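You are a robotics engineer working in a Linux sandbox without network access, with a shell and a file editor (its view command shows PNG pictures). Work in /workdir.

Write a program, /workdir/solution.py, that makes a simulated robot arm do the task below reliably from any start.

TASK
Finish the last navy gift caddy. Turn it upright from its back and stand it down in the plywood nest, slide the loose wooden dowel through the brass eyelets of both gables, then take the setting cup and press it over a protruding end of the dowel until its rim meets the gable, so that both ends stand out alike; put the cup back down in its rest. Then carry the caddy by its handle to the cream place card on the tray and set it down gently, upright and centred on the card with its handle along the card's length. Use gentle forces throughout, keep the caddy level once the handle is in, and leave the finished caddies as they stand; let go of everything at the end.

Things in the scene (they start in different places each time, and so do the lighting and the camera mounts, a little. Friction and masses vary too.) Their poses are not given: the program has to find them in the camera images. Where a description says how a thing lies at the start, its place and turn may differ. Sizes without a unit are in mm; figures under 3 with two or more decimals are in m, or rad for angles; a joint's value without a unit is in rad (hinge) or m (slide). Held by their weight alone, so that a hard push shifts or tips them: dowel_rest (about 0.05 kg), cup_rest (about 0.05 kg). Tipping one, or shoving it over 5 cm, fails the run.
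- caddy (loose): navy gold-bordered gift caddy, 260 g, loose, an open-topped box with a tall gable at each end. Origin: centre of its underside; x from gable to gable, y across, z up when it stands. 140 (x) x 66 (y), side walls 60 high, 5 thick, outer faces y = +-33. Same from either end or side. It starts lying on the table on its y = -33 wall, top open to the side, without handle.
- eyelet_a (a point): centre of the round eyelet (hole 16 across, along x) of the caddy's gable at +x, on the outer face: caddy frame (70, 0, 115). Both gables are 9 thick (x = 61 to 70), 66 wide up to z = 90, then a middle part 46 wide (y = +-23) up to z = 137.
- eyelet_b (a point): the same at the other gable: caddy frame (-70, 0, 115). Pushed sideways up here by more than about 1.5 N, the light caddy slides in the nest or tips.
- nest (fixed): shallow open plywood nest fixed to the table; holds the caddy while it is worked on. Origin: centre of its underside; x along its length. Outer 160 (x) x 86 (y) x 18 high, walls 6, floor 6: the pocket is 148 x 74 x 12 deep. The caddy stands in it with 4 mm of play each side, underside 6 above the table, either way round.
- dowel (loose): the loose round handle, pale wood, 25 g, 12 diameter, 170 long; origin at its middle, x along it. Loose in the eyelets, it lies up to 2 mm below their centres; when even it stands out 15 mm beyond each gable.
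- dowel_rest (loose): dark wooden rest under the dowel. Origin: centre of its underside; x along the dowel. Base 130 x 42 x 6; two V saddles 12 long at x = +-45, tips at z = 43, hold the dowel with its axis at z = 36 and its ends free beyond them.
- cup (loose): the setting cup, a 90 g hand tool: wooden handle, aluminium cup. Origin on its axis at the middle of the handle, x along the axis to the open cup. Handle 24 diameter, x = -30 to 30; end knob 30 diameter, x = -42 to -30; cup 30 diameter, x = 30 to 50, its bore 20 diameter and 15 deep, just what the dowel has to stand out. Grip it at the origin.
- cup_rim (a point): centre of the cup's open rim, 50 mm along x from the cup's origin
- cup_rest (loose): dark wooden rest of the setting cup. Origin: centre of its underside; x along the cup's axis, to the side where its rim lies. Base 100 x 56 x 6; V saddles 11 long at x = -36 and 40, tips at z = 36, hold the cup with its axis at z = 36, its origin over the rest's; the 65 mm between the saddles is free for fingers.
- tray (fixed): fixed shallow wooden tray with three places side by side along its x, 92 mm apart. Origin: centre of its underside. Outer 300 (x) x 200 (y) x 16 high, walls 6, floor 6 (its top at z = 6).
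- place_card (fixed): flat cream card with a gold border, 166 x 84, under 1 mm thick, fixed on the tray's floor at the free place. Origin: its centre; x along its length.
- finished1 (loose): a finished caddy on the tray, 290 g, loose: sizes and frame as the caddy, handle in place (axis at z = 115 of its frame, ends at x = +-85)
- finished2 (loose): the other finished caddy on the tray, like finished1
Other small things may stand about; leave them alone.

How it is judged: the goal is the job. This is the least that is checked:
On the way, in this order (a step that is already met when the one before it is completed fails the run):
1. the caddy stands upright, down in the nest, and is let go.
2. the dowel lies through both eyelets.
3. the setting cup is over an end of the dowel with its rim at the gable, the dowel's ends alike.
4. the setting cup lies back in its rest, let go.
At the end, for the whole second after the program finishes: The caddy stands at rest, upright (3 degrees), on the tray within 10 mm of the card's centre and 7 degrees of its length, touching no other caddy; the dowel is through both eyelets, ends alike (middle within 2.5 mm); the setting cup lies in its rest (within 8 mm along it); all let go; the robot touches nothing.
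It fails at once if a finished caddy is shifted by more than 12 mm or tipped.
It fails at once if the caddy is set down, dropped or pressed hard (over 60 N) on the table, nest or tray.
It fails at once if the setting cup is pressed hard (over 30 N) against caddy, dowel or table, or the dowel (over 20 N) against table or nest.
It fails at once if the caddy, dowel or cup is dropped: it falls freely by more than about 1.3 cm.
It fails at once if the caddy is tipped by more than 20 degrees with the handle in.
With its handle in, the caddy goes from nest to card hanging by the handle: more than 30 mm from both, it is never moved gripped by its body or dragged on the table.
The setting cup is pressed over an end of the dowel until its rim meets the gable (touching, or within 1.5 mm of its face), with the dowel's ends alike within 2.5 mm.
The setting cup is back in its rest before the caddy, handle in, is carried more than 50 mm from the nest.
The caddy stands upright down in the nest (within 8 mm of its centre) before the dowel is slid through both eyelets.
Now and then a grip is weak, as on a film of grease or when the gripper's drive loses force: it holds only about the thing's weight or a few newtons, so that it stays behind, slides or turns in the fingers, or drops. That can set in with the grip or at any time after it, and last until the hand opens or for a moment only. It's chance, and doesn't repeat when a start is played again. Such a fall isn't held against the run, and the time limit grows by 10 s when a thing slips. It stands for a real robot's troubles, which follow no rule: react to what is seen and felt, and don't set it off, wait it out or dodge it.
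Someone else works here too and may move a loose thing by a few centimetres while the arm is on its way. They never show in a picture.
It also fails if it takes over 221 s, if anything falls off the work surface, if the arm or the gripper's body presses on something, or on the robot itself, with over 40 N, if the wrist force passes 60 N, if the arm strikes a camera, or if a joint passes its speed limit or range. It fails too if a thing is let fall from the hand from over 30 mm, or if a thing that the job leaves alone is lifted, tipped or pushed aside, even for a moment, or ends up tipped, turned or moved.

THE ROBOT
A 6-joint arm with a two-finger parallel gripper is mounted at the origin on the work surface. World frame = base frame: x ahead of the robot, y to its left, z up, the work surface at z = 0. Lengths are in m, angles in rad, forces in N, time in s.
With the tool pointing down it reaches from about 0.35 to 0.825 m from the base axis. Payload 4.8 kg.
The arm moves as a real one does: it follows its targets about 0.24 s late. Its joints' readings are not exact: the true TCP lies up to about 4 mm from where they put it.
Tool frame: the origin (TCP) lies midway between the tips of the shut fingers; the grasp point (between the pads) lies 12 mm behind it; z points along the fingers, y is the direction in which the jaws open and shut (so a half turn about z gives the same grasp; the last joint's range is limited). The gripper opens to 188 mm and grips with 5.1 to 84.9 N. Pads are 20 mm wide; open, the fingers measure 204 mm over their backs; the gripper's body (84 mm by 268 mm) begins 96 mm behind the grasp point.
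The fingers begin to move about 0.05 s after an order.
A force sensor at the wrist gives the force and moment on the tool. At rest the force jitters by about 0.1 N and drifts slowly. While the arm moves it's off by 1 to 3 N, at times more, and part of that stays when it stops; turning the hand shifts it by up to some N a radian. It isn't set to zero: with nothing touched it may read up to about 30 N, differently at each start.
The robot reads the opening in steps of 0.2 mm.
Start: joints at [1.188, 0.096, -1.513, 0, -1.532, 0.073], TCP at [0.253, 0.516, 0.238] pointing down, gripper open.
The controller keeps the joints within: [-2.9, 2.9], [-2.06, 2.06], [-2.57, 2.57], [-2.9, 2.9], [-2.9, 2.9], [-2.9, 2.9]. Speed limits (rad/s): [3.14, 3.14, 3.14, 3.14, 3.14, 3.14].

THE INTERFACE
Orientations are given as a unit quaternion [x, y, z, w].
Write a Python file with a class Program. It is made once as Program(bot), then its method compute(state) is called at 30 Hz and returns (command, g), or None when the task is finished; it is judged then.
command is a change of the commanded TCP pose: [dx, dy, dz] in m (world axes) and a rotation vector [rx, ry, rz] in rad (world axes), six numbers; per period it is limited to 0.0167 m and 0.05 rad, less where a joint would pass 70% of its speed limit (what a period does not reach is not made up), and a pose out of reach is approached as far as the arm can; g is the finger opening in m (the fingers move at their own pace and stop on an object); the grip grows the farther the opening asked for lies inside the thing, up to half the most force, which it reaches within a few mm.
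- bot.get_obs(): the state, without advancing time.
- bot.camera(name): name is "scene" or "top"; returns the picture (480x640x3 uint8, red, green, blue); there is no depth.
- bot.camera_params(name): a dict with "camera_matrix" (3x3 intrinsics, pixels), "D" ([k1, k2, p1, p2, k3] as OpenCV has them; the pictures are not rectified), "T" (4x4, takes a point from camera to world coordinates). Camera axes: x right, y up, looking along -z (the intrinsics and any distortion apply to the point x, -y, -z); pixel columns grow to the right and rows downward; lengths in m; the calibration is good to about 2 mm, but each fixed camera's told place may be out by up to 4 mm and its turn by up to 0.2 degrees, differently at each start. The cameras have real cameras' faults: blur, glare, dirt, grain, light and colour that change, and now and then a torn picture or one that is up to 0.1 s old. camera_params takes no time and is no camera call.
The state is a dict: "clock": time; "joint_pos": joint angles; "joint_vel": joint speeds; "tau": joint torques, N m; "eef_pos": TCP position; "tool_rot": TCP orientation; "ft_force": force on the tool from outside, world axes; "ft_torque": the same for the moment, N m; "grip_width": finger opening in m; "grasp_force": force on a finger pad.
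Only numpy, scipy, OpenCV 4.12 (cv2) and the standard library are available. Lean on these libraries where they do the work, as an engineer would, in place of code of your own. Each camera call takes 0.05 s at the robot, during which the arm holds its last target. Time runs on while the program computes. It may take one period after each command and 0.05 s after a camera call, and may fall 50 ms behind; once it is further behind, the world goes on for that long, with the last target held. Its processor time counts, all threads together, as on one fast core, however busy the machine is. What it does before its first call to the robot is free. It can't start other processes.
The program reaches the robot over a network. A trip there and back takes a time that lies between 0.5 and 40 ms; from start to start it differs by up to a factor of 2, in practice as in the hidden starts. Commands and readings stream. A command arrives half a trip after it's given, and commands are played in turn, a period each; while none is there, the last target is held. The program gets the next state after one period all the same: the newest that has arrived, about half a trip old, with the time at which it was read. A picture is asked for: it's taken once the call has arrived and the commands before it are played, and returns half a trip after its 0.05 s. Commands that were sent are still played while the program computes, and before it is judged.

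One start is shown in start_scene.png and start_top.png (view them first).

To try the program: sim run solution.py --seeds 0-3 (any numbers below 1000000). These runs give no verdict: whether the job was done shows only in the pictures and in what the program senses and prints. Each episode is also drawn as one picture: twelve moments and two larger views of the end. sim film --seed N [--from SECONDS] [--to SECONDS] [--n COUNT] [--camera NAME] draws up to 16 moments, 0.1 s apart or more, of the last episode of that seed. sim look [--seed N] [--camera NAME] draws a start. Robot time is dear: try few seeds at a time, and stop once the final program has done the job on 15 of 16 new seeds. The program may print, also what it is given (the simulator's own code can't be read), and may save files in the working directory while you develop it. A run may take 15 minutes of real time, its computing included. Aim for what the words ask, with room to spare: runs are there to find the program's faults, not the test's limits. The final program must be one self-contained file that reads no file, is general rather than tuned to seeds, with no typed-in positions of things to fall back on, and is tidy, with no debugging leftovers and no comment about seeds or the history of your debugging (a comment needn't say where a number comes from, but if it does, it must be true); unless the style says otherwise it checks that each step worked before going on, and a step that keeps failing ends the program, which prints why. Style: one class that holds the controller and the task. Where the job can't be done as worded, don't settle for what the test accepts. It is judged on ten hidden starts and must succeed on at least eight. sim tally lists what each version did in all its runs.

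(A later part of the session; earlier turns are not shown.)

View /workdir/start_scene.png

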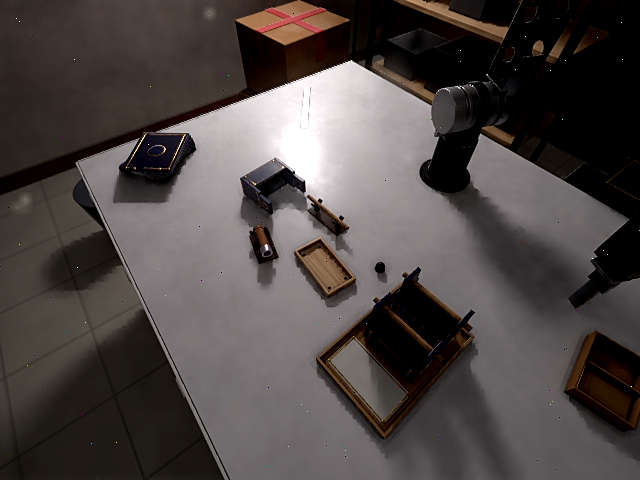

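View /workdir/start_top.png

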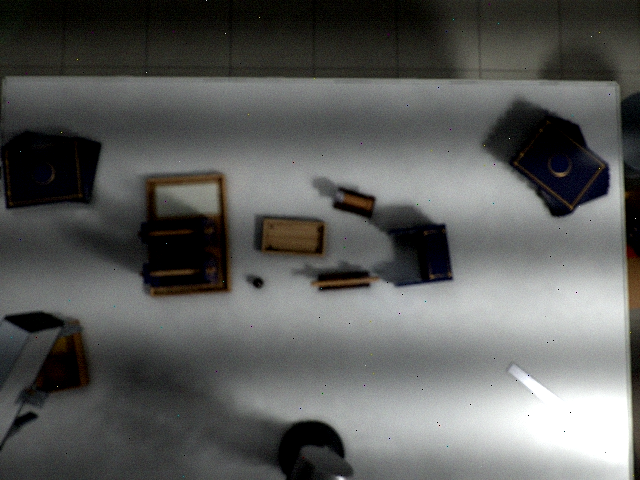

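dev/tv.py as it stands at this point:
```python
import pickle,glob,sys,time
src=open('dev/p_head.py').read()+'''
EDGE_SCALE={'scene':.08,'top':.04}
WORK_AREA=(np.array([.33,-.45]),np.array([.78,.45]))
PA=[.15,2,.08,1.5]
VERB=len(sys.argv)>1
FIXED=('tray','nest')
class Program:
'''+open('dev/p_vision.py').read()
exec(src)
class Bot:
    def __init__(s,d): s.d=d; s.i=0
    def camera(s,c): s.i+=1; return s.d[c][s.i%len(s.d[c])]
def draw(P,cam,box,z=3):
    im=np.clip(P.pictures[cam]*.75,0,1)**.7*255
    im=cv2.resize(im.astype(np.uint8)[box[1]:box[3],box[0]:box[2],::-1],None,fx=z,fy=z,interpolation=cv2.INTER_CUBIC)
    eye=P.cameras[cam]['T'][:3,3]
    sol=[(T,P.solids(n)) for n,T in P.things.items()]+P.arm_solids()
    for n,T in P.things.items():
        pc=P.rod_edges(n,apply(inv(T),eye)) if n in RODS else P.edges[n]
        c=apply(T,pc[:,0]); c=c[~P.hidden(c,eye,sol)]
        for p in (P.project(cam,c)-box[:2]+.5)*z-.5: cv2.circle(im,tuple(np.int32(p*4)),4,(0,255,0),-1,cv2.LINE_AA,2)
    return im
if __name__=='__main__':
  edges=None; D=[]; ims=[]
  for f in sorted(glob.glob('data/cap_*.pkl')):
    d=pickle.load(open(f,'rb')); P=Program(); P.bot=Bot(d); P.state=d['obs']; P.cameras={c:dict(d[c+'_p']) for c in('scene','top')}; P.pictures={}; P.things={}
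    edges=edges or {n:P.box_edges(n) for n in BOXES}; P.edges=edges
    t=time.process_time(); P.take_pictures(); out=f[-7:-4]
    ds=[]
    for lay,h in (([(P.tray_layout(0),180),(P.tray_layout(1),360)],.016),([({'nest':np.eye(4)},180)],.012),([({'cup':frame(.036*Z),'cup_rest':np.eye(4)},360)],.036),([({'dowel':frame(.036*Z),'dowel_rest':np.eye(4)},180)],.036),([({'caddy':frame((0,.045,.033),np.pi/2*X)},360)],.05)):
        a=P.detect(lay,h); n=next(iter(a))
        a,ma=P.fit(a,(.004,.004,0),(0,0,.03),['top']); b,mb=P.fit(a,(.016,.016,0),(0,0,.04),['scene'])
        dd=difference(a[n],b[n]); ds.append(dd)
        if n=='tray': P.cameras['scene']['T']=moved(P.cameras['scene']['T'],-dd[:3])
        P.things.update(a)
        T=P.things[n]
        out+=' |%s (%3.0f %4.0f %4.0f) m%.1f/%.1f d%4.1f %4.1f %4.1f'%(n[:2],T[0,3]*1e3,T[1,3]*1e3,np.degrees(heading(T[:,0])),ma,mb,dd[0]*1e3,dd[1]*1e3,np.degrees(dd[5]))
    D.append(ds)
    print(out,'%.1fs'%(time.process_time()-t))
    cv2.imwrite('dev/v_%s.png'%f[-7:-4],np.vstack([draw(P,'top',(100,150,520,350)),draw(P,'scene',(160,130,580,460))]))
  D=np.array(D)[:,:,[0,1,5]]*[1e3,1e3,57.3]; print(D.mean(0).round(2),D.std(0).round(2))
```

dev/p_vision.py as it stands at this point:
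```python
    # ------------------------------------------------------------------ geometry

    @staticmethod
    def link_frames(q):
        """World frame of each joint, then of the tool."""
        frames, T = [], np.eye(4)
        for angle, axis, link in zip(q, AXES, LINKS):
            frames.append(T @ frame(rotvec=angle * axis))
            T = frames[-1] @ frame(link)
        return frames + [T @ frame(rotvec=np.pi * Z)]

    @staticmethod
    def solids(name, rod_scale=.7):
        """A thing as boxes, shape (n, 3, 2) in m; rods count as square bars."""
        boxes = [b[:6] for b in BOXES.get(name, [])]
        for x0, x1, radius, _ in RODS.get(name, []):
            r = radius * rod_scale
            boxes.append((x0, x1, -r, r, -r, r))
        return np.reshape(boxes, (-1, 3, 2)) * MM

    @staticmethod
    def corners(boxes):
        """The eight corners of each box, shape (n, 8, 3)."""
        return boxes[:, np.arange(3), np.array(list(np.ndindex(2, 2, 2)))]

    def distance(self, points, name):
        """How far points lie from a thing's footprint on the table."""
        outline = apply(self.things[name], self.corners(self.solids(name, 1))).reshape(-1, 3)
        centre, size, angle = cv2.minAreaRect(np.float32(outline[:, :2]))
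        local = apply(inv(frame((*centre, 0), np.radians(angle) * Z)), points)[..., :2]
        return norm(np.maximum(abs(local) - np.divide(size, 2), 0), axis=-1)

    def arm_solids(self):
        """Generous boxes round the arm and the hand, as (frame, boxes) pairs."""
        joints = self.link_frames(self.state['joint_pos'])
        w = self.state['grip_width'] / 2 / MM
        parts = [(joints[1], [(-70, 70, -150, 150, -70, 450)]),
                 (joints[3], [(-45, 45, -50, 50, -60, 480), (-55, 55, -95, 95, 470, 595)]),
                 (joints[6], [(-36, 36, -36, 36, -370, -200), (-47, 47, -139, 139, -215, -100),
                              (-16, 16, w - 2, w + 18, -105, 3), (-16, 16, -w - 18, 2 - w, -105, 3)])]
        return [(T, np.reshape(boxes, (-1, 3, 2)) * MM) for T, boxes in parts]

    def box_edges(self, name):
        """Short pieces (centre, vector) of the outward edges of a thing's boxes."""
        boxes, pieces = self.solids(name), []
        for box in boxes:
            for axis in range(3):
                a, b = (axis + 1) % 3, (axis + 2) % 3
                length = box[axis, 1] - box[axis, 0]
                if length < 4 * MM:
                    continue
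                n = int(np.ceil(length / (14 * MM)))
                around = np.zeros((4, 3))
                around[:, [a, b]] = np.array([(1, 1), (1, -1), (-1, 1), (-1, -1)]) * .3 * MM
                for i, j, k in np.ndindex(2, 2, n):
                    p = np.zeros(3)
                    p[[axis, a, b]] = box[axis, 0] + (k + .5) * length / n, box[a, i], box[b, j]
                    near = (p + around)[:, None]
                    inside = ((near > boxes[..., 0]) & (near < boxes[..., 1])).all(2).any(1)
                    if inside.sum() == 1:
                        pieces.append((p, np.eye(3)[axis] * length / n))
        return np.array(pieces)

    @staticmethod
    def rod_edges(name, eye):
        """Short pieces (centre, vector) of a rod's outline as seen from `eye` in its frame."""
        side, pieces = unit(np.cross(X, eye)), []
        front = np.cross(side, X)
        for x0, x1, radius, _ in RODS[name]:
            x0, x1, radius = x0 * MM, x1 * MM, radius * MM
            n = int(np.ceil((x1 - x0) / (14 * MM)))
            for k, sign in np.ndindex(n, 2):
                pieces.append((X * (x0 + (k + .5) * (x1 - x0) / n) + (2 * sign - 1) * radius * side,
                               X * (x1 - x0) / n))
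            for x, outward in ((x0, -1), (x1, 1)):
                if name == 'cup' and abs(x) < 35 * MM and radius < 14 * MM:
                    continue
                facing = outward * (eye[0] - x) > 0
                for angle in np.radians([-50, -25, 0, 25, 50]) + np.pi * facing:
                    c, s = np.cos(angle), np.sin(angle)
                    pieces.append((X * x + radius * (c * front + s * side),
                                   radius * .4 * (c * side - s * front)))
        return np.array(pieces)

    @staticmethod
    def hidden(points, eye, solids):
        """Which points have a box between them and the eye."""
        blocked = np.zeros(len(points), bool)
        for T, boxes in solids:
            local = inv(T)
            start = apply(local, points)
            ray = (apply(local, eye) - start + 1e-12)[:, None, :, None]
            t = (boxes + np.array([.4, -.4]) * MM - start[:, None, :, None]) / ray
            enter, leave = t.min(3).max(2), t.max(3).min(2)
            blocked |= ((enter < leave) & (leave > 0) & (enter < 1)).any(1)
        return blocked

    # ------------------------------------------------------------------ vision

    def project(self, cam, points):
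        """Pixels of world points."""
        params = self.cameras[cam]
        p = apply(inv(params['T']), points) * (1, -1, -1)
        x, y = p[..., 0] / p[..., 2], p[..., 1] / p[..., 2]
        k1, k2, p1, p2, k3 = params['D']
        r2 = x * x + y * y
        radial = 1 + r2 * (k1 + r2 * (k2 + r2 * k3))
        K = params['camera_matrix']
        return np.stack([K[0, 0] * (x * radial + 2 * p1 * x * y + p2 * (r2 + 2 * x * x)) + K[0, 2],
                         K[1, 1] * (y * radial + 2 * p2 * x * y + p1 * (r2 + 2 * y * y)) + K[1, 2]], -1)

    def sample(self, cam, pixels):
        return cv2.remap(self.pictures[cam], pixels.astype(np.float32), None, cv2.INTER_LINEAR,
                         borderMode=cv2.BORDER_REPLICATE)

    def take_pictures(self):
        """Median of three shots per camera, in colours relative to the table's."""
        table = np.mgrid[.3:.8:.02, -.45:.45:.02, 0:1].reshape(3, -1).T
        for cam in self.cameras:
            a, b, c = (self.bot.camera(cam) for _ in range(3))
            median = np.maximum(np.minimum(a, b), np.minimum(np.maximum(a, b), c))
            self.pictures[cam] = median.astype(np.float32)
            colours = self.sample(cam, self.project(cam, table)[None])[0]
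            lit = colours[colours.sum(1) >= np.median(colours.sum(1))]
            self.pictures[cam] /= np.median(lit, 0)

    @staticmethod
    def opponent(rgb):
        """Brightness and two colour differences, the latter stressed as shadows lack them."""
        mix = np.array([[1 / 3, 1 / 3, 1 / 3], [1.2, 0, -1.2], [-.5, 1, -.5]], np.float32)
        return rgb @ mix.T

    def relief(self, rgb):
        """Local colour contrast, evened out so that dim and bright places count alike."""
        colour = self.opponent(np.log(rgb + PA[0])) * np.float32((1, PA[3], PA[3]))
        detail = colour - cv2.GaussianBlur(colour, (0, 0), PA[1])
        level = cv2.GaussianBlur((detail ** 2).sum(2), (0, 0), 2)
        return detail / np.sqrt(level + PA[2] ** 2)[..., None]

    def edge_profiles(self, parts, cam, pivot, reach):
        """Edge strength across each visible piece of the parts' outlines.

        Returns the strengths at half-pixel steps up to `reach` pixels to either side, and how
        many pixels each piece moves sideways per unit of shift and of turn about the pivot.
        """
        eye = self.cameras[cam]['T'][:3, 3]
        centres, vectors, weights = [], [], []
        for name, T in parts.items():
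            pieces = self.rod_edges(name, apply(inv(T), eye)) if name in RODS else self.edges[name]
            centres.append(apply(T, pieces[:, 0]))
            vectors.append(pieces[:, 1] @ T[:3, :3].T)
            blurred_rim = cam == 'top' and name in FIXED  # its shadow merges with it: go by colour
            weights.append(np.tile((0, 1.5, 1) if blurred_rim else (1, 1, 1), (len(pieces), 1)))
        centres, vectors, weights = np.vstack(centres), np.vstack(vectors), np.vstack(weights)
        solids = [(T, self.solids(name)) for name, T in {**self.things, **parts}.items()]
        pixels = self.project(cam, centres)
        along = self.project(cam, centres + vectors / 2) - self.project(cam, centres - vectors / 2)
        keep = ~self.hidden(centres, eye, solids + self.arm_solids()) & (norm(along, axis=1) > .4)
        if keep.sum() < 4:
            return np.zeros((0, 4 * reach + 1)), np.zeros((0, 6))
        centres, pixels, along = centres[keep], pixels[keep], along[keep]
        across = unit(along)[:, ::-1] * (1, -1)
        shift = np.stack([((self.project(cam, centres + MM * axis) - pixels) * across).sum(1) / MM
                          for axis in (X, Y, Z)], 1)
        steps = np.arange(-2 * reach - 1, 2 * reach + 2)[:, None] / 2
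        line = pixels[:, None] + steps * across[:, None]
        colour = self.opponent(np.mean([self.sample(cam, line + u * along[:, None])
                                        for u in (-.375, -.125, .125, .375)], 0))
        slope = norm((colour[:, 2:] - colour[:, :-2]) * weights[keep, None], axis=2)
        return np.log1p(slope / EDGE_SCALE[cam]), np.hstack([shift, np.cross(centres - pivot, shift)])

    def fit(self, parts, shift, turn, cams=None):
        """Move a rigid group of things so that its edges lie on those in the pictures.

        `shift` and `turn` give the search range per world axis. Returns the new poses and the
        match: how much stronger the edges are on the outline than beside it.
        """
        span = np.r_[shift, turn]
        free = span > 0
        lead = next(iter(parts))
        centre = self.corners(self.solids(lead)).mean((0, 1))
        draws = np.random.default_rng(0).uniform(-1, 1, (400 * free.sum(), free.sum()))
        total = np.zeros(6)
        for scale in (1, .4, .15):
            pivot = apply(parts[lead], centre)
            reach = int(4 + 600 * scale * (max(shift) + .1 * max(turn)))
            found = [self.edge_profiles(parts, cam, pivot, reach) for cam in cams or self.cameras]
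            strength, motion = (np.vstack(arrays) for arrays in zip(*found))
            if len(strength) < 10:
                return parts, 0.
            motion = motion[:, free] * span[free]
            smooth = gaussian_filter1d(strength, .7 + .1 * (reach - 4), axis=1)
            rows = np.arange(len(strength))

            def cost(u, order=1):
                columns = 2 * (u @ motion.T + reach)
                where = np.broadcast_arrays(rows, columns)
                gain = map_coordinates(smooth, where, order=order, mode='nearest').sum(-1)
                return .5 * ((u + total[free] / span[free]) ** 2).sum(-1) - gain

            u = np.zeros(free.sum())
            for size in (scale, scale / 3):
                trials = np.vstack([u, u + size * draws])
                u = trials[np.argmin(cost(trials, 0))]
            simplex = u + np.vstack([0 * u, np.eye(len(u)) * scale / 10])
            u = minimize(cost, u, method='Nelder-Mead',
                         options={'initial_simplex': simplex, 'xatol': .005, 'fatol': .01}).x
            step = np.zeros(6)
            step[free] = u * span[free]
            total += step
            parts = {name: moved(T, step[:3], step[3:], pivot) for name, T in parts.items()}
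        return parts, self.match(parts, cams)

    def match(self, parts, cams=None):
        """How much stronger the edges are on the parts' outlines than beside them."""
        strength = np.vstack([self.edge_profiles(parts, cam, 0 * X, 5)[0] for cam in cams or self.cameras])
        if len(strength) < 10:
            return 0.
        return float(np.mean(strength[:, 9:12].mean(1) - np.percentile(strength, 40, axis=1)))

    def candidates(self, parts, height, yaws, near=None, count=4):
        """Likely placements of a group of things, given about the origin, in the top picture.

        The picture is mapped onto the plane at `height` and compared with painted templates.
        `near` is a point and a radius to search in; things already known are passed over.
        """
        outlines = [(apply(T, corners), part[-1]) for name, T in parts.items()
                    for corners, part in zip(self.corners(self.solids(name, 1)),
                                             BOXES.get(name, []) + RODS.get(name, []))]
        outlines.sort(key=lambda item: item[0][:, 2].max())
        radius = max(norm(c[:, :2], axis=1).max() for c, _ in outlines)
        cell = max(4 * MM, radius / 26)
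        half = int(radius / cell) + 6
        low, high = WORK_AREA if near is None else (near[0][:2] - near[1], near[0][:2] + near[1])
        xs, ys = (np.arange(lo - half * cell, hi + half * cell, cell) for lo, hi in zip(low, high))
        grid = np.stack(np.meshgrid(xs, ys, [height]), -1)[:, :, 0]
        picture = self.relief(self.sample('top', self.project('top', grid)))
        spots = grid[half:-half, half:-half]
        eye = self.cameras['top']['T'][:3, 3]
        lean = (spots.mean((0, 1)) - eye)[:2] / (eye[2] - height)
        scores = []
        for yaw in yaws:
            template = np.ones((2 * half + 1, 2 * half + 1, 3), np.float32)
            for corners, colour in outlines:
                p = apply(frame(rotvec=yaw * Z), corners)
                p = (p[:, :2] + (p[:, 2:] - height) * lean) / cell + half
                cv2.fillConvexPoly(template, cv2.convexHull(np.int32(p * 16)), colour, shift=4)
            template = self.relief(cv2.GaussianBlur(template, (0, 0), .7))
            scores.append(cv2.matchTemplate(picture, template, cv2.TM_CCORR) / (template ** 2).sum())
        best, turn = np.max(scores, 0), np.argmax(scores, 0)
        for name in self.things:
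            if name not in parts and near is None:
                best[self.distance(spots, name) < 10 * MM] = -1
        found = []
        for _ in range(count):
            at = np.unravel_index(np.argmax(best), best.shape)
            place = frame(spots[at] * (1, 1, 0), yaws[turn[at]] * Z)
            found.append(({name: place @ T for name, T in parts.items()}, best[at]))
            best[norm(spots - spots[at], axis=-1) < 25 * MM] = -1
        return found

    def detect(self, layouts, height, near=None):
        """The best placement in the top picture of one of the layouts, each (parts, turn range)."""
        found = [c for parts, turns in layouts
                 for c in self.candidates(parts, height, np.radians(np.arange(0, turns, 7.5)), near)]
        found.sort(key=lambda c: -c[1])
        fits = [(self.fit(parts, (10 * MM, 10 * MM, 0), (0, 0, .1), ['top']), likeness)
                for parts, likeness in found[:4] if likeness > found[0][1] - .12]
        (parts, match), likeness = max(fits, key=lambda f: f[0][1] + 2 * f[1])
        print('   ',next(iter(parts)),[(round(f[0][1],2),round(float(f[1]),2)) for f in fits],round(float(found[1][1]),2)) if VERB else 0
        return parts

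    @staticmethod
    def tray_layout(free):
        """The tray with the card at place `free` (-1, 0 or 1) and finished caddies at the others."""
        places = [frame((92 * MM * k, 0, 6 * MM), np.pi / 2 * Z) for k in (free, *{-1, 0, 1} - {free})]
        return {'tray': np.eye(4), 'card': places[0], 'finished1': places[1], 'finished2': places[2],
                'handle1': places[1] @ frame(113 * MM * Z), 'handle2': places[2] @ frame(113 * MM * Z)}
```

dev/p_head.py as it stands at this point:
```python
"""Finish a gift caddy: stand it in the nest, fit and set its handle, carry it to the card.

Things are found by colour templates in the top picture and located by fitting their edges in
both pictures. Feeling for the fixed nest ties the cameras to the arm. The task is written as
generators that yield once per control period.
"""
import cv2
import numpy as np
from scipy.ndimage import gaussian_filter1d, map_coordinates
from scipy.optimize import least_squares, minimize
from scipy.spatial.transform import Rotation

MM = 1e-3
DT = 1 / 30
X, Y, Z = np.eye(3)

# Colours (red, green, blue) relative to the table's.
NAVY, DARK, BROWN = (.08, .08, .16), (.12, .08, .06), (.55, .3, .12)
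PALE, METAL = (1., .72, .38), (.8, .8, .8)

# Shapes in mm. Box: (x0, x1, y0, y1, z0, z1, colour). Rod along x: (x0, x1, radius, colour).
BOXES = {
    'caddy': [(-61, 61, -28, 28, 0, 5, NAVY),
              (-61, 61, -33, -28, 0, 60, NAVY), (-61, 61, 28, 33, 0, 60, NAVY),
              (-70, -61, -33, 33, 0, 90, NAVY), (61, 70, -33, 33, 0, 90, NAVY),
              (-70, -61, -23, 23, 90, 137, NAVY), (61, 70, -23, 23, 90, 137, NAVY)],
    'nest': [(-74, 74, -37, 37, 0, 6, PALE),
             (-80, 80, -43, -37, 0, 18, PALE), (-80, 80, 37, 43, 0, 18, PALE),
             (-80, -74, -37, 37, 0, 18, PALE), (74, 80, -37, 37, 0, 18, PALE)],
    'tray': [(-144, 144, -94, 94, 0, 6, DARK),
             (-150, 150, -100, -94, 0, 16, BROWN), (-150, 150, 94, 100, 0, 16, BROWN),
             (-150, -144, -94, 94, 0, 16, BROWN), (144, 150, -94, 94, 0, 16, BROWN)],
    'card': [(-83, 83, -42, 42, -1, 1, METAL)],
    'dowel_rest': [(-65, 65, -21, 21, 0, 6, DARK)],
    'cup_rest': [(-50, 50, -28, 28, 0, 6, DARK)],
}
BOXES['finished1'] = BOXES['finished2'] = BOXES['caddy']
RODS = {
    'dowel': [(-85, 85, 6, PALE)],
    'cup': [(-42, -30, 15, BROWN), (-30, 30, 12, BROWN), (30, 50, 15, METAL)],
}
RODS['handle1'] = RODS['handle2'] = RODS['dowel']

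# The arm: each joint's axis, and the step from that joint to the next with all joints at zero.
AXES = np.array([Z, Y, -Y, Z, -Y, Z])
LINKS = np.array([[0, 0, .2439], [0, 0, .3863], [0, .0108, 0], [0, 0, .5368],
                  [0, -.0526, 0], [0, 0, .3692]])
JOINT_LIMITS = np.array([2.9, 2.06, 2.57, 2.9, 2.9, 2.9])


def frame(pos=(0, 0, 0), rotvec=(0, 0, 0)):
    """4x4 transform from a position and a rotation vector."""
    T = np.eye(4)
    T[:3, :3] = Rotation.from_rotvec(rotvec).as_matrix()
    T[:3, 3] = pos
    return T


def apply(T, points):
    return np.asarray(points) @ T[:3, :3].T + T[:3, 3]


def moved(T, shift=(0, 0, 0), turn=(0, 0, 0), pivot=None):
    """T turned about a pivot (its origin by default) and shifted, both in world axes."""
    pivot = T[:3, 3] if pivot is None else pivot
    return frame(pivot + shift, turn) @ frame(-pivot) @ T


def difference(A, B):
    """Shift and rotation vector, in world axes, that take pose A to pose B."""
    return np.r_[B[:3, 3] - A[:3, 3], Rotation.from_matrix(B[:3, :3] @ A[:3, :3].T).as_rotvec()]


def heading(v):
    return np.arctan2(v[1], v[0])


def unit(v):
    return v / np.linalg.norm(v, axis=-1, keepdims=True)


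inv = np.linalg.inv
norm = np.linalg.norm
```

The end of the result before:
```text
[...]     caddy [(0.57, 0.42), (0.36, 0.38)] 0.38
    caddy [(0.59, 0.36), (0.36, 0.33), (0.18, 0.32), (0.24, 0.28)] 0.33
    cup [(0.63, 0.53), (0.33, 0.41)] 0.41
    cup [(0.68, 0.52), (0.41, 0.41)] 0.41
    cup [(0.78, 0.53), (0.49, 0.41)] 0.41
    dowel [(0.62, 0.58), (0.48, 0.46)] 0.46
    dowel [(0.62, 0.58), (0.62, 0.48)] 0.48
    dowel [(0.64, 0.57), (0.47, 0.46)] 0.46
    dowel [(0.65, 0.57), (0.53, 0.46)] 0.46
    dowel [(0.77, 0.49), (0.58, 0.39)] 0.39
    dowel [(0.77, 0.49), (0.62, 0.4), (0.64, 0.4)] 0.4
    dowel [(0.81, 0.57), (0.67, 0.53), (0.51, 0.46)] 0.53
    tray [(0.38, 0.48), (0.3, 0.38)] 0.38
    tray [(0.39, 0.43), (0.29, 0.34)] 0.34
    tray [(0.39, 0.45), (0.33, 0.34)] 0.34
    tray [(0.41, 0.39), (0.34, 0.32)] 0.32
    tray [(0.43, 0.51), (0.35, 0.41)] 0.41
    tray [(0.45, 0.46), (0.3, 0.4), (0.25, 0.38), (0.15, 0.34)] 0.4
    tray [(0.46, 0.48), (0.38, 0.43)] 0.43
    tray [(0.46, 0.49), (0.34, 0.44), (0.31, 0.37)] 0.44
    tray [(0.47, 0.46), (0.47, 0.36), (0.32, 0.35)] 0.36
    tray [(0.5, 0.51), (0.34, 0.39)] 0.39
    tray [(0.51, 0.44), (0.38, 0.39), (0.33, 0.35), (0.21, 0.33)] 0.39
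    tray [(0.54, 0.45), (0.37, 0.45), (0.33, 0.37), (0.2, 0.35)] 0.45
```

```bash
cd /workdir; python3 - <<'E'
s=open('dev/p_vision.py').read()
s=s.replace("np.log(rgb + PA[0])) * np.float32((1, PA[3], PA[3]))","np.log(rgb + .15)) * np.float32((1, 1.5, 1.5))").replace("PA[1]","2").replace("PA[2]",".08")
s=s.replace("def candidates(self, parts, height, yaws, near=None, count=4):","def candidates(self, parts, cam, height, yaws, near):")
s=s.replace("given about the origin, in the top picture.","given about the origin, in one picture.")
s=s.replace("self.sample('top', self.project('top', grid))","self.sample(cam, self.project(cam, grid))").replace("eye = self.cameras['top']['T'][:3, 3]","eye = self.cameras[cam]['T'][:3, 3]").replace("range(count)","range(4)")
s=s.replace('''        half = int(radius / cell) + 6
        low, high = WORK_AREA if near is None else (near[0][:2] - near[1], near[0][:2] + near[1])
''','''        low, high = WORK_AREA if near is None else (near[0][:2] - near[1], near[0][:2] + near[1])
        eye = self.cameras[cam]['T'][:3, 3]
        lean = ((low + high) / 2 - eye[:2]) / (eye[2] - height)
        half = int((radius + height * norm(lean)) / cell) + 5
''').replace('''        eye = self.cameras[cam]['T'][:3, 3]
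        lean = (spots.mean((0, 1)) - eye)[:2] / (eye[2] - height)
''','')
a=s.index("    def detect("); b=s.index("    @staticmethod\n    def tray_layout")
s=s[:a]+'''    def detect(self, layouts, height, near=None, cam='top', judges=CAMERAS):
        """The best placement of one of the layouts, each (parts, range of turns in degrees).

        Candidates come from one camera; the `judges` fit each of them. Returns poses and match.
        """
        found = [c for parts, turns in layouts
                 for c in self.candidates(parts, cam, height, np.radians(np.arange(0, turns, 7.5)), near)]
        found.sort(key=lambda c: -c[1])
        fits = [(*self.fit(parts, (12 * MM, 12 * MM, 0), (0, 0, .1), judges), likeness)
                for parts, likeness in found[:6] if likeness > found[0][1] - .15]
        return max(fits, key=lambda f: f[1] + f[2])[:2]

'''+s[b:]
s=s.replace("def fit(self, parts, shift, turn, cams=None)","def fit(self, parts, shift, turn, cams=CAMERAS)").replace("def match(self, parts, cams=None)","def match(self, parts, cams=CAMERAS)").replace("cams or self.cameras","cams")
s+='''    def shift_camera(self, cam, change):
        self.cameras[cam]['T'] = moved(self.cameras[cam]['T'], change[:3], change[3:])

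    def align_cameras(self, groups):
        """Correct both cameras, within their tolerances, until they agree on where things are."""
        marks = {cam: [] for cam in CAMERAS}
        for parts in groups:
            lead = next(iter(parts))
            for cam in CAMERAS:
                own = self.fit(parts, (9 * MM, 9 * MM, 0), (0, 0, .03), [cam])[0][lead]
                marks[cam].extend(apply(own, [(-.05, 0, 0), (.05, 0, 0)]))

        def seen(cam, change):
            points, eye = np.array(marks[cam]), self.cameras[cam]['T'][:3, 3]
            rays = Rotation.from_rotvec(change[3:]).apply(points - eye)
            eye = eye + change[:3]
            return (eye + rays * ((points[:, 2] - eye[2]) / rays[:, 2])[:, None])[:, :2]

        def residuals(u):
            scene, top = u.reshape(2, 6) * CAMERA_TOLERANCE
            return np.r_[((seen('scene', scene) - seen('top', top)) / (1.5 * MM)).ravel(), u]

        changes = least_squares(residuals, np.zeros(12), loss='soft_l1').x.reshape(2, 6)
        for cam, change in zip(CAMERAS, changes):
            self.shift_camera(cam, change * CAMERA_TOLERANCE)

    def survey(self):
        """Find every thing at the start."""
        self.take_pictures()
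        tray, match = self.detect([(self.tray_layout(0), 180), (self.tray_layout(1), 360)], 16 * MM,
                                  judges=['top'])
        other = self.fit(tray, (16 * MM, 16 * MM, 0), (0, 0, .03), ['scene'])[0]
        rough = difference(other['tray'], tray['tray']) * (1, 1, 0, 0, 0, 0)
        self.shift_camera('scene', rough)
        self.things.update(tray)
        groups = [tray]
        for layout, height in ((({'nest': np.eye(4)}, 180), 12 * MM), (self.in_rest('cup'), REST_AXIS),
                               (self.in_rest('dowel'), REST_AXIS), (LYING, 55 * MM)):
            parts, match = self.detect([layout], height)
            self.require(match > FAINT, f'the {next(iter(parts))} is not to be seen')
            self.things.update(parts)
            groups.append(parts)
        self.shift_camera('scene', -rough / 2)
        self.shift_camera('top', -rough / 2)
        groups = [{name: moved(T, -rough[:3] / 2) for name, T in parts.items()} for parts in groups]
        self.align_cameras(groups)
        for parts in groups:
            self.things.update(self.fit(parts, (6 * MM, 6 * MM, 0), (0, 0, .03))[0])
        self.refit('card', 3 * MM, .02)

    @staticmethod
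    def in_rest(name):
        return {name: frame(REST_AXIS * Z), name + '_rest': np.eye(4)}, 360 if name == 'cup' else 180

    def refit(self, name, shift, turn):
        """Update a thing that may have slid a little on its support; returns the match."""
        parts, match = self.fit({name: self.things[name]}, (shift, shift, 0), (0, 0, turn))
        self.things.update(parts)
        return match

'''
s=s.replace("        self.shift_camera('scene', -rough / 2)\n        self.shift_camera('top', -rough / 2)\n        groups = [{name: moved(T, -rough[:3] / 2) for name, T in parts.items()} for parts in groups]\n","        for cam in CAMERAS:\n            self.shift_camera(cam, -rough / 2)\n        groups = [{name: moved(T, -rough[:3] / 2) for name, T in parts.items()} for parts in groups]\n")
open('dev/p_vision.py','w').write(s)
s=open('dev/p_head.py').read()
s=s.replace('''    T[:3, :3] = Rotation.from_rotvec(rotvec).as_matrix()''','''    T[:3, :3] = cv2.Rodrigues(np.array(rotvec, float))[0]''')
s=s.replace('''JOINT_LIMITS = np.array([2.9, 2.06, 2.57, 2.9, 2.9, 2.9])
''','''JOINT_LIMITS = np.array([2.9, 2.06, 2.57, 2.9, 2.9, 2.9])
TIP = 12 * MM            # from the grasp point to the finger tips
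SENSOR = 208 * MM        # from the grasp point back to the force sensor

CAMERAS = ('scene', 'top')
CAMERA_TOLERANCE = np.array([2.5 * MM] * 3 + [.002] * 3)
EDGE_SCALE = {'scene': .08, 'top': .04}  # colour slope that counts as an edge
FAINT = .3               # a match below this is no sighting
WORK_AREA = np.array([.3, -.52]), np.array([.8, .52])
FIXED = ('tray', 'nest')

REST_AXIS = 36 * MM      # height of the dowel and of the cup in their rests
EYELET = 115 * MM        # heights in the caddy's frame
GABLE_TOP = 137 * MM
GABLE = 70 * MM          # from the caddy's middle to a gable's outer face
FLOOR = 6 * MM           # of nest and tray
TRAVEL = 185 * MM        # height at which the empty hand clears everything
''')
s=s.replace('''norm = np.linalg.norm
''','''norm = np.linalg.norm

# Ways for the caddy to rest on the table, each with its range of distinct turns in degrees.
LYING = {'caddy': frame((0, 45 * MM, 33 * MM), np.pi / 2 * X)}, 360
STANDING = {'caddy': np.eye(4)}, 180
''')
open('dev/p_head.py','w').write(s)
E
cat > dev/p_ctl.py <<'E'
class Program:
    """Controller and task. Poses are 4x4 transforms; the hand's pose is that of its grasp point."""

    def __init__(self, bot):
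        self.edges = {name: self.box_edges(name) for name in BOXES}
        self.bot = bot
        self.cameras = {cam: dict(bot.camera_params(cam)) for cam in CAMERAS}
        self.state = bot.get_obs()
        self.pictures = {}
        self.things = {}              # where each thing is believed to be
        self.offset = np.zeros(3)     # the arm's reading of a place minus the cameras'
        self.aim = self.hand          # where the hand is to be
        self.sent = self.hand         # where the commands given so far put it
        self.opening = self.state['grip_width']
        self.held = None              # name of the thing in the fingers
        self.in_hand = np.eye(4)      # its pose in the hand's frame
        self.wrenches = []
        self.tare = np.zeros(6)
        self.task = self.job()

    def compute(self, state):
        self.state = state
        self.wrenches = self.wrenches[-7:] + [np.r_[state['ft_force'], state['ft_torque']]]
        if self.held:
            self.things[self.held] = self.hand @ self.in_hand
        try:
            next(self.task)
        except StopIteration:
            return None
        tcp = frame(TIP * Z)
        step = difference(self.sent @ tcp, self.aim @ tcp)
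        step /= max(1, norm(step[:3]) / .016, norm(step[3:]) / .048)
        self.sent = moved(self.sent @ tcp, step[:3], step[3:]) @ inv(tcp)
        return step, self.opening

    @staticmethod
    def require(condition, complaint):
        if not condition:
            raise RuntimeError(complaint)

E
cat > dev/p_motion.py <<'E'
    # ------------------------------------------------------------------ motion and touch

    @property
    def hand(self):
        turn = Rotation.from_quat(self.state['tool_rot']).as_rotvec()
        return frame(self.state['eef_pos'] - self.offset, turn) @ frame(-TIP * Z)

    def wait(self, seconds):
        for _ in range(round(seconds / DT)):
            yield

    def settle(self):
        """Let the arm come to rest and zero the force sensor."""
        yield from self.wait(.35)
        for _ in range(30):
            if abs(self.state['joint_vel']).max() < .01:
                break
            yield
        yield from self.wait(.15)
        self.tare = np.median(self.wrenches, 0)

    def force(self, point=(0, 0, 0)):
        """Force on a point (hand frame) since the last zeroing; the moment is the quieter sense."""
        wrench = np.median(self.wrenches[-3:], 0) - self.tare
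        lever = self.aim[:3, :3] @ (point + SENSOR * Z)
        weight = 25
        A = np.vstack([np.eye(3), weight * np.cross(lever, np.eye(3)).T])
        return np.linalg.lstsq(A, np.r_[wrench[:3], weight * wrench[3:]], rcond=None)[0]

    def move(self, goal, speed=.4, stop=None):
        """Smooth straight move. Returns True if `stop` cut it short."""
        start, change = self.aim, difference(self.aim, goal)
        length = max(norm(change[:3]), .3 * norm(change[3:]))
        ticks = int(max(1.875 * length / speed, np.sqrt(1.8 * length / speed)) / DT) + 1
        for u in np.arange(1, ticks + 1) / ticks:
            s = u ** 3 * (10 - 15 * u + 6 * u * u)
            self.aim = moved(start, s * change[:3], s * change[3:])
            yield
            if stop and stop():
                self.aim = self.hand
                return True
        return False

    def feel(self, direction, distance, limit, speed=8 * MM, point=(0, 0, 0)):
        """Creep until something resists with `limit`; returns the hand's pose there, or None."""
        start = self.aim
        for tick in range(int(distance / speed / DT) + 12):
            self.aim = moved(start, direction * min(distance, (tick + 1) * speed * DT))
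            yield
            if -self.force(point) @ direction > limit:
                contact = self.hand
                self.aim = moved(start, direction * (difference(start, contact)[:3] @ direction))
                return contact
        return None

    def shift(self, step, speed=.2):
        yield from self.move(moved(self.aim, step), speed)

    def rise(self, height, speed=.3):
        if self.aim[2, 3] < height:
            yield from self.shift((height - self.aim[2, 3]) * Z, speed)

    def travel(self, goal, height=TRAVEL, speed=.4):
        """Go to `goal` by way of a safe height."""
        yield from self.rise(min(height, TRAVEL))
        yield from self.move(moved(goal, max(height - goal[2, 3], 0) * Z), speed)
        if goal[2, 3] < height:
            yield from self.move(goal, .25)

    def trim(self):
        """At rest and touching nothing, make up for what the commands and the arm differ by."""
        yield from self.settle()
        self.sent = self.hand
        yield

    def look(self):
        """Draw the arm out of both cameras' way and take pictures."""
        pos = self.aim[:3, 3]
        yaw = heading(self.aim[:, 0])
        yield from self.travel(frame((.27, np.clip(pos[1], -.2, .2), .2), yaw * Z) @ frame(rotvec=np.pi * X))
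        yield from self.trim()
        self.take_pictures()

    def joints_along(self, poses):
        """Joint angles on straight moves from here through the poses, or None if out of reach."""
        q, path, start = self.state['joint_pos'].copy(), [], self.hand
        for goal in poses:
            change = difference(start, goal)
            for s in np.linspace(0, 1, 7)[1:]:
                target = moved(start, s * change[:3], s * change[3:]) @ frame(TIP * Z)
                for _ in range(4):
                    *joints, tool = self.link_frames(q)
                    axes = np.array([T[:3, :3] @ axis for T, axis in zip(joints, AXES)])
                    arms = tool[:3, 3] - np.array([T[:3, 3] for T in joints])
                    error = difference(tool, target)
                    q = q + np.linalg.lstsq(np.hstack([np.cross(axes, arms), axes]).T, error, rcond=None)[0]
                if norm(error) > .01:
                    return None
                path.append(q)
            start = goal
        return np.array(path)

    def best_route(self, routes):
        """Of some lists of hand poses, the shortest that keeps clear of limits and singularities."""
        def cost(route):
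            q = self.joints_along(route)
            if q is None:
                return np.inf
            margin = min((JOINT_LIMITS - abs(q)).min(), abs(q[:, 4]).min() - .15, abs(q[:, 2]).min() - .2)
            return abs(np.diff(q, axis=0)).sum() + 50 * max(.25 - margin, 0) if margin > .03 else np.inf

        costs = [cost(route) for route in routes]
        self.require(np.isfinite(min(costs)), 'the arm cannot reach the thing')
        return routes[int(np.argmin(costs))]

    @staticmethod
    def from_above(T, point):
        """Both hand poses that grip a thing at a point from above, jaws across its x."""
        yaw = heading(T[:, 0])
        return [frame(apply(T, point), a * Z) @ frame(rotvec=np.pi * X) for a in (yaw, yaw + np.pi)]

    def set_opening(self, opening):
        self.opening = opening
        yield from self.wait(.15 + abs(opening - self.state['grip_width']) / .2)

    def grip(self, name, width, pose):
        """Close on a thing of the given width that lies at `pose`."""
        while self.opening > width - 8 * MM:
            self.opening -= (4 if self.opening > width + 10 * MM else 1) * MM
            yield
        yield from self.wait(.3)
        self.require(abs(self.state['grip_width'] - width) < 3 * MM, f'the fingers missed the {name}')
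        self.held, self.in_hand = name, inv(self.hand) @ pose

    def release(self, gap=24 * MM):
        self.held = None
        self.opening = self.state['grip_width']
        for _ in range(5):
            self.opening += .6 * MM
            yield
        yield from self.set_opening(min(self.opening + gap, .188))

    def descend(self, goal):
        """Bring the open fingers round a thing, giving up if they meet anything."""
        bumped = yield from self.move(goal, .08, lambda: norm(self.force()) > 6)
        self.require(not bumped, 'the fingers met something on the way down')
        yield from self.settle()

    def carried_to(self, pose):
        """The hand pose that puts the held thing at `pose`."""
        return pose @ inv(self.in_hand)

E
cat > dev/p_task.py <<'E'
    # ------------------------------------------------------------------ the task

    def job(self):
        try:
            self.survey()
            for step in (self.feel_nest, self.turn_caddy, self.nest_caddy, self.thread_dowel,
                         self.set_dowel, self.deliver):
                yield from step()
        except RuntimeError as failure:
            print(f'Stopped: {failure}.')

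    def feel_nest(self):
        """Touch the nest's floor and walls to learn how the arm's readings are off."""
        nest = self.things['nest']
        self.opening = 0
        routes = [[T] for T in self.from_above(nest, (0, 0, TIP + FLOOR + 14 * MM))]
        start = self.best_route(routes)[0]
        yield from self.travel(moved(start, 30 * MM * Z))
        yield from self.trim()
        yield from self.descend(moved(start, -6 * MM * Z))
        floor = yield from self.feel(-Z, 16 * MM, 2, 6 * MM)
        self.require(floor is not None, 'the floor of the nest was not felt')
        error = (floor[2, 3] - TIP - FLOOR) * Z
        middle = moved(start, error - 10 * MM * Z)
        yield from self.move(middle, .1)
        for axis, room in ((nest[:3, 1], 29 * MM), (nest[:3, 0], 64 * MM)):
            spots, slack = [], 9 * MM
            for side in (axis, -axis):
                yield from self.move(moved(middle, side * (room - slack)), .2)
                yield from self.settle()
                wall = yield from self.feel(side, 2 * slack + 2 * MM, 1.5, point=TIP * Z)
                self.require(wall is not None, 'a wall of the nest was not felt')
                spots.append(wall[:3, 3] @ axis)
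                middle = moved(middle, side * (difference(middle, wall)[:3] @ side - room))
                slack = 4 * MM
            self.note('room', (spots[0] - spots[1]) / 2 / MM)
            error = error + axis * (np.mean(spots) - nest[:3, 3] @ axis)
        self.note('offset', error / MM)
        self.offset = self.offset + error
        self.aim, self.sent = moved(self.aim, -error), moved(self.sent, -error)
        yield from self.shift(nest[:3, 0] * 10 * MM)

    def confirm(self, layout, height):
        """Look again from close by; returns False if the thing is no longer where it was."""
        name = next(iter(layout[0]))
        self.take_pictures()
        known = {part: self.things[part] for part in layout[0]}
        here, match = self.fit(known, (5 * MM, 5 * MM, 0), (0, 0, .05))
        centre = (known[name] @ inv(layout[0][name]))[:3, 3]
        there, rival = self.detect([layout], height, (centre, 60 * MM), 'scene')
        best = there if rival > match + .03 else here
        gap = difference(known[name], best[name])
        self.note('confirm', name, match, rival, gap[:2] / MM, np.degrees(gap[5]))
        return max(match, rival) > FAINT and norm(gap[:2]) < 4 * MM and abs(np.sin(gap[5])) < .04

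    def find(self, layout, height):
        name = next(iter(layout[0]))
        yield from self.look()
        centre = (self.things[name] @ inv(layout[0][name]))[:3, 3]
        parts, match = self.detect([layout], height, (centre, 70 * MM))
        self.require(match > FAINT, f'the {name} is not to be seen')
        self.things.update(self.fit(parts, (4 * MM, 4 * MM, 0), (0, 0, .03))[0])

    def turn_caddy(self):
        """Grip the lying caddy by its gables with the hand leaning, and stand it up on the spot."""
        for _ in range(3):
            caddy = self.things['caddy']
            point = apply(caddy, 48 * MM * Z)
            axis = unit(np.cross(caddy[:3, 2], Z))
            angle = np.arccos(caddy[2, 2])
            routes = []
            for above in self.from_above(caddy @ frame(), 48 * MM * Z):
                above = moved(above, turn=np.pi / 2 * Z)
                grasp = moved(above, turn=-axis * angle / 2)
                routes.append([moved(above, 65 * MM * Z), grasp, moved(grasp, 40 * MM * Z, axis * angle)])
            hover, grasp, _ = self.best_route(routes)
            self.opening = 166 * MM
            yield from self.travel(hover)
            yield from self.trim()
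            if self.confirm(LYING, 55 * MM):
                break
            yield from self.find(LYING, 55 * MM)
        yield from self.move(moved(grasp, 50 * MM * Z))
        yield from self.settle()
        yield from self.descend(grasp)
        yield from self.grip('caddy', 2 * GABLE, caddy)
        yield from self.shift((72 * MM - point[2]) * Z)
        yield from self.move(moved(self.aim, turn=axis * angle), .35)
        yield from self.shift(-16 * MM * Z)
        yield from self.settle()
        table = yield from self.feel(-Z, 18 * MM, 3)
        self.require(table is not None, 'the caddy did not meet the table')
        yield from self.wait(.3)
        self.note('stood', self.things['caddy'][:3, 3] / MM)
        yield from self.release()
        yield from self.shift(-self.aim[:3, 2] * 30 * MM + 40 * MM * Z)
        T = self.things['caddy']
        self.things['caddy'] = frame(T[:3, 3] * (1, 1, 0), heading(T[:, 0]) * Z)

    def nest_caddy(self):
        """Grip the standing caddy by its side walls and lower it into the nest."""
        before = self.things['caddy']
        yield from self.find(STANDING, 55 * MM)
        self.note('stood vs seen', apply(inv(before), self.things['caddy'][:3, 3]) / MM, np.degrees(difference(before, self.things['caddy'])[5]))
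        nest = self.things['nest']
        for _ in range(3):
            caddy = self.things['caddy']
            seat = nest @ frame(FLOOR * Z, np.pi * Z * (nest[:3, 0] @ caddy[:3, 0] < 0))
            routes = [[moved(T, .1 * Z), T, moved(seat @ inv(caddy) @ T, .05 * Z)]
                      for T in self.from_above(caddy, 48 * MM * Z)]
            _, grasp, _ = self.best_route(routes)
            self.opening = 92 * MM
            yield from self.travel(moved(grasp, 45 * MM * Z))
            yield from self.trim()
            if self.confirm(STANDING, 55 * MM):
                break
            yield from self.find(STANDING, 55 * MM)
        yield from self.descend(grasp)
        yield from self.grip('caddy', 66 * MM, caddy)
        goal = self.carried_to(seat)
        yield from self.travel(moved(goal, 20 * MM * Z), grasp[2, 3] + 65 * MM)
        yield from self.trim()
        self.take_pictures()
        seen, match = self.fit({'caddy': self.things['caddy']}, (6 * MM,) * 3, (.05,) * 3)
        self.note('in hand', match, difference(self.things['caddy'], seen['caddy']) / MM)
        yield from self.settle()
        floor = yield from self.feel(-Z, 28 * MM, 3)
        self.require(floor is not None, 'the caddy did not meet the nest')
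        self.note('seat', difference(goal, floor) / MM)
        self.require(floor[2, 3] - goal[2, 3] < 5 * MM, 'the caddy is on the rim')
        yield from self.wait(.3)
        yield from self.release()
        self.things['caddy'] = seat
        yield from self.rise(TRAVEL)

    def work_side(self):
        """Frame of the eyelet at the caddy's end away from the tray, with x pointing inward."""
        caddy = self.things['caddy']
        flip = caddy[:3, 0] @ (self.things['tray'] - caddy)[:3, 3] < 0
        return caddy @ frame(rotvec=np.pi * Z * flip) @ frame((-GABLE, 0, EYELET))

    def pick_rod(self, name, along, width, goal):
        for _ in range(3):
            rod = self.things[name]
            if name == 'dowel' and rod[:3, 0] @ goal[:3, 0] < 0:
                rod = rod @ frame(rotvec=np.pi * Z)
            routes = [[moved(T, .1 * Z), T, goal @ inv(rod) @ T] for T in self.from_above(rod, along * X)]
            _, grasp, _ = self.best_route(routes)
            self.opening = width + 26 * MM
            yield from self.travel(moved(grasp, 40 * MM * Z))
            yield from self.trim()
            if self.confirm(self.in_rest(name), REST_AXIS):
                break
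            yield from self.find(self.in_rest(name), REST_AXIS)
        yield from self.descend(grasp)
        yield from self.grip(name, width, rod)
        return grasp

    def thread_dowel(self):
        yield from self.look()
        seen, match = self.fit({'caddy': self.things['caddy']}, (6 * MM, 6 * MM, 0), (0, 0, .04))
        self.note('caddy in nest', match, apply(inv(self.things['caddy']), seen['caddy'][:3, 3]) / MM, np.degrees(difference(self.things['caddy'], seen['caddy'])[5]))
        eyelet = self.work_side()

        def tip_at(x, y=0., z=0.):
            return eyelet @ frame((x - 85 * MM, y, z))

        yield from self.pick_rod('dowel', -77 * MM, 12 * MM, tip_at(0))
        tip = apply(self.in_hand, 85 * MM * X)
        top = GABLE_TOP - EYELET + 6 * MM
        yield from self.rise(eyelet[2, 3] + top + 15 * MM, .2)
        yield from self.move(self.carried_to(tip_at(14 * MM, z=top + 15 * MM)), .25)
        yield from self.move(self.carried_to(tip_at(14 * MM, z=top + 6 * MM)), .1)
        yield from self.trim()
        self.take_pictures()
        seen, match = self.fit({'dowel': self.things['dowel']}, (6 * MM,) * 3, (.05,) * 3)
        self.note('in hand', match, difference(self.things['dowel'], seen['dowel']) / MM)
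        yield from self.settle()
        touch = yield from self.feel(-Z, 14 * MM, .5, 4 * MM, tip)
        self.require(touch is not None, 'the dowel did not meet the gable')
        lift = touch[2, 3] - self.carried_to(tip_at(0, z=top))[2, 3]
        self.note('tip low by', lift / MM)
        yield from self.shift(4 * MM * Z)
        yield from self.move(self.carried_to(tip_at(-9 * MM, z=top + lift + 4 * MM)), .1)
        inward = eyelet[:3, 0]
        for x in (-7 * MM, 124 * MM):
            yield from self.move(self.carried_to(tip_at(x, z=lift)), .09)
            yield from self.settle()
            self.note('err', difference(self.aim, self.hand) / MM)
            hit = yield from self.feel(inward, 17 * MM, .6, point=tip)
            self.require(hit is None, 'the dowel met the gable')
        yield from self.move(self.carried_to(tip_at(147 * MM, z=lift - MM)), .03)
        yield from self.settle()
        yield from self.release()
        self.things['dowel'] = tip_at(147 * MM, z=-2 * MM)
        yield from self.look()
        self.note('dowel offset', self.dowel_offset())

    def dowel_offset(self):
        self.refit('caddy', 6 * MM, .04)
        middle = self.work_side() @ frame((GABLE, 0, -2 * MM))
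        start = middle @ frame(apply(inv(middle), self.things['dowel'][:3, 3]) * X)
        seen, match = self.fit({'dowel': start}, (10 * MM, 10 * MM, 0), (0, 0, .02))
        self.things.update(seen)
        return match, apply(inv(middle), seen['dowel'][:3, 3]) / MM

    def set_dowel(self):
        eyelet = self.eyelet = self.work_side()

        def rim_at(x, z=0.):
            return eyelet @ frame((x - 50 * MM, 0, z - 2 * MM))

        grasp = yield from self.pick_rod('cup', 0, 24 * MM, rim_at(0))
        rim = apply(self.in_hand, 50 * MM * X)
        yield from self.travel(self.carried_to(rim_at(-36 * MM)), eyelet[2, 3] - 2 * MM, .25)
        yield from self.trim()
        self.take_pictures()
        seen, match = self.fit({'cup': self.things['cup']}, (6 * MM,) * 3, (.05,) * 3)
        self.note('in hand', match, difference(self.things['cup'], seen['cup']) / MM)
        yield from self.move(self.carried_to(rim_at(-10 * MM)), .04)
        yield from self.settle()
        touch = yield from self.feel(eyelet[:3, 0], 20 * MM, .7, 6 * MM, rim)
        self.require(touch is not None, 'the cup did not meet the gable')
        self.note('rim at', apply(inv(eyelet), apply(touch, rim)) / MM)
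        yield from self.shift(eyelet[:3, 0] * MM)
        yield from self.wait(.6)
        self.note('press', self.force(rim))
        yield from self.move(self.carried_to(rim_at(-30 * MM)), .06)
        yield from self.travel(moved(grasp, 7 * MM * Z), self.aim[2, 3], .25)
        yield from self.settle()
        touch = yield from self.feel(-Z, 10 * MM, 1.5, 6 * MM)
        self.note('cup down', difference(grasp, self.hand) / MM)
        yield from self.wait(.3)
        yield from self.release()
        yield from self.look()
        self.note('dowel offset', self.dowel_offset())
        self.note('cup', self.refit('cup', 8 * MM, .05), apply(inv(self.things['cup_rest']), self.things['cup'][:3, 3]) / MM)

    def deliver(self):
        caddy, card = self.things['caddy'], self.things['card']
        place = card @ frame(.8 * MM * Z, np.pi * Z * (card[:3, 0] @ caddy[:3, 0] < 0))
        routes = [[moved(T, .05 * Z), T, place @ inv(caddy) @ T]
                  for T in self.from_above(caddy, (EYELET - 8 * MM) * Z)]
        _, grasp, _ = self.best_route(routes)
        self.opening = 38 * MM
        yield from self.travel(moved(grasp, 45 * MM * Z))
        yield from self.trim()
        yield from self.descend(grasp)
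        yield from self.grip('caddy', 12 * MM, moved(caddy, -4 * MM * Z))
        del self.things['dowel']
        away = card[:3, 0] * np.sign(card[:3, 0] @ (caddy - card)[:3, 3])
        back = max(away @ (caddy - card)[:3, 3], .2)
        yield from self.shift(44 * MM * Z, .08)
        yield from self.settle()
        height = (self.aim[2, 3] - self.carried_to(place)[2, 3]) * Z
        yield from self.move(moved(self.carried_to(place), away * back + height), .15)
        yield from self.move(moved(self.carried_to(place), height), .15)
        yield from self.move(moved(self.carried_to(place), 6 * MM * Z), .08)
        yield from self.settle()
        touch = yield from self.feel(-Z, 8.5 * MM, 4.5)
        self.note('down', touch is None, self.force())
        yield from self.release()
        self.things['caddy'] = place
        yield from self.look()
        self.refit('caddy', 10 * MM, .1)
        self.note('placed', apply(inv(place), self.things['caddy'][:3, 3]) / MM, np.degrees(difference(place, self.things['caddy'])[5]))

    def note(self, *a):
        pass
E
cat > dev/p_dev.py <<'E'


import pickle as _pk, os as _os, time as _time
_Base = Program
class Program(_Base):
    def __init__(s, bot):
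        s._log=[]; s._pics=[]; s._notes=[]
        super().__init__(bot)
        s._id='%.0f'%(abs(s.state['ft_force'][0]*1e4)); print('id',s._id)
    def note(s,*a):
        print('%6.1f'%s.state['clock'],*[np.round(x,2) if isinstance(x,(float,np.ndarray)) else x for x in a])
    def take_pictures(s):
        super().take_pictures()
        s._pics.append(dict(state=s.state,pictures={c:p.astype(np.float16) for c,p in s.pictures.items()},things=dict(s.things),cameras={c:dict(p) for c,p in s.cameras.items()}))
        s._save()
    def _save(s,final=False):
        if final: _pk.dump((s._log,s._pics),open('/workdir/data/run_%s.pkl'%s._id,'wb'))
    def compute(s,st):
        n=len(s._pics)
        try: r=super().compute(st)
        except Exception:
            s._save(True); raise
        if len(s._pics)>n: s._pics[-1]['after']=dict(s.things); s._pics[-1]['cameras']={c:dict(p) for c,p in s.cameras.items()}
        s._log.append(dict(st,aim=s.aim,hand=s.hand,g=s.opening,tare=s.tare,held=s.held))
        if r is None: s._save(True)
        return r
E
cat > dev/build.sh <<'E'
cd /workdir; cat dev/p_head.py dev/p_ctl.py dev/p_vision.py dev/p_motion.py dev/p_task.py > dev/core.py
(cat dev/core.py; echo; echo 'np.set_printoptions(suppress=True)'; cat dev/p_dev.py) > dev/dev.py
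E
sh dev/build.sh; sim run dev/dev.py --seeds 1
```

```text
seed 1: stopped at 21.87 s: the force at the wrist passed 60 N (21.87 s, 3.11 s of it while the program computed)
  peaks (forces smoothed over 0.04 s; joint_speed as a share of its limit): {'wrist_N': 61.68, 'joint_speed': 0.32}
  printed:
    id 24564
      15.3 room 28.8
      21.1 room 64.34
      21.1 offset [ 2.08 -2.69  2.96]
seed 1 drawn, picture: /workdir/pics/film_26_1.png
1 run
```

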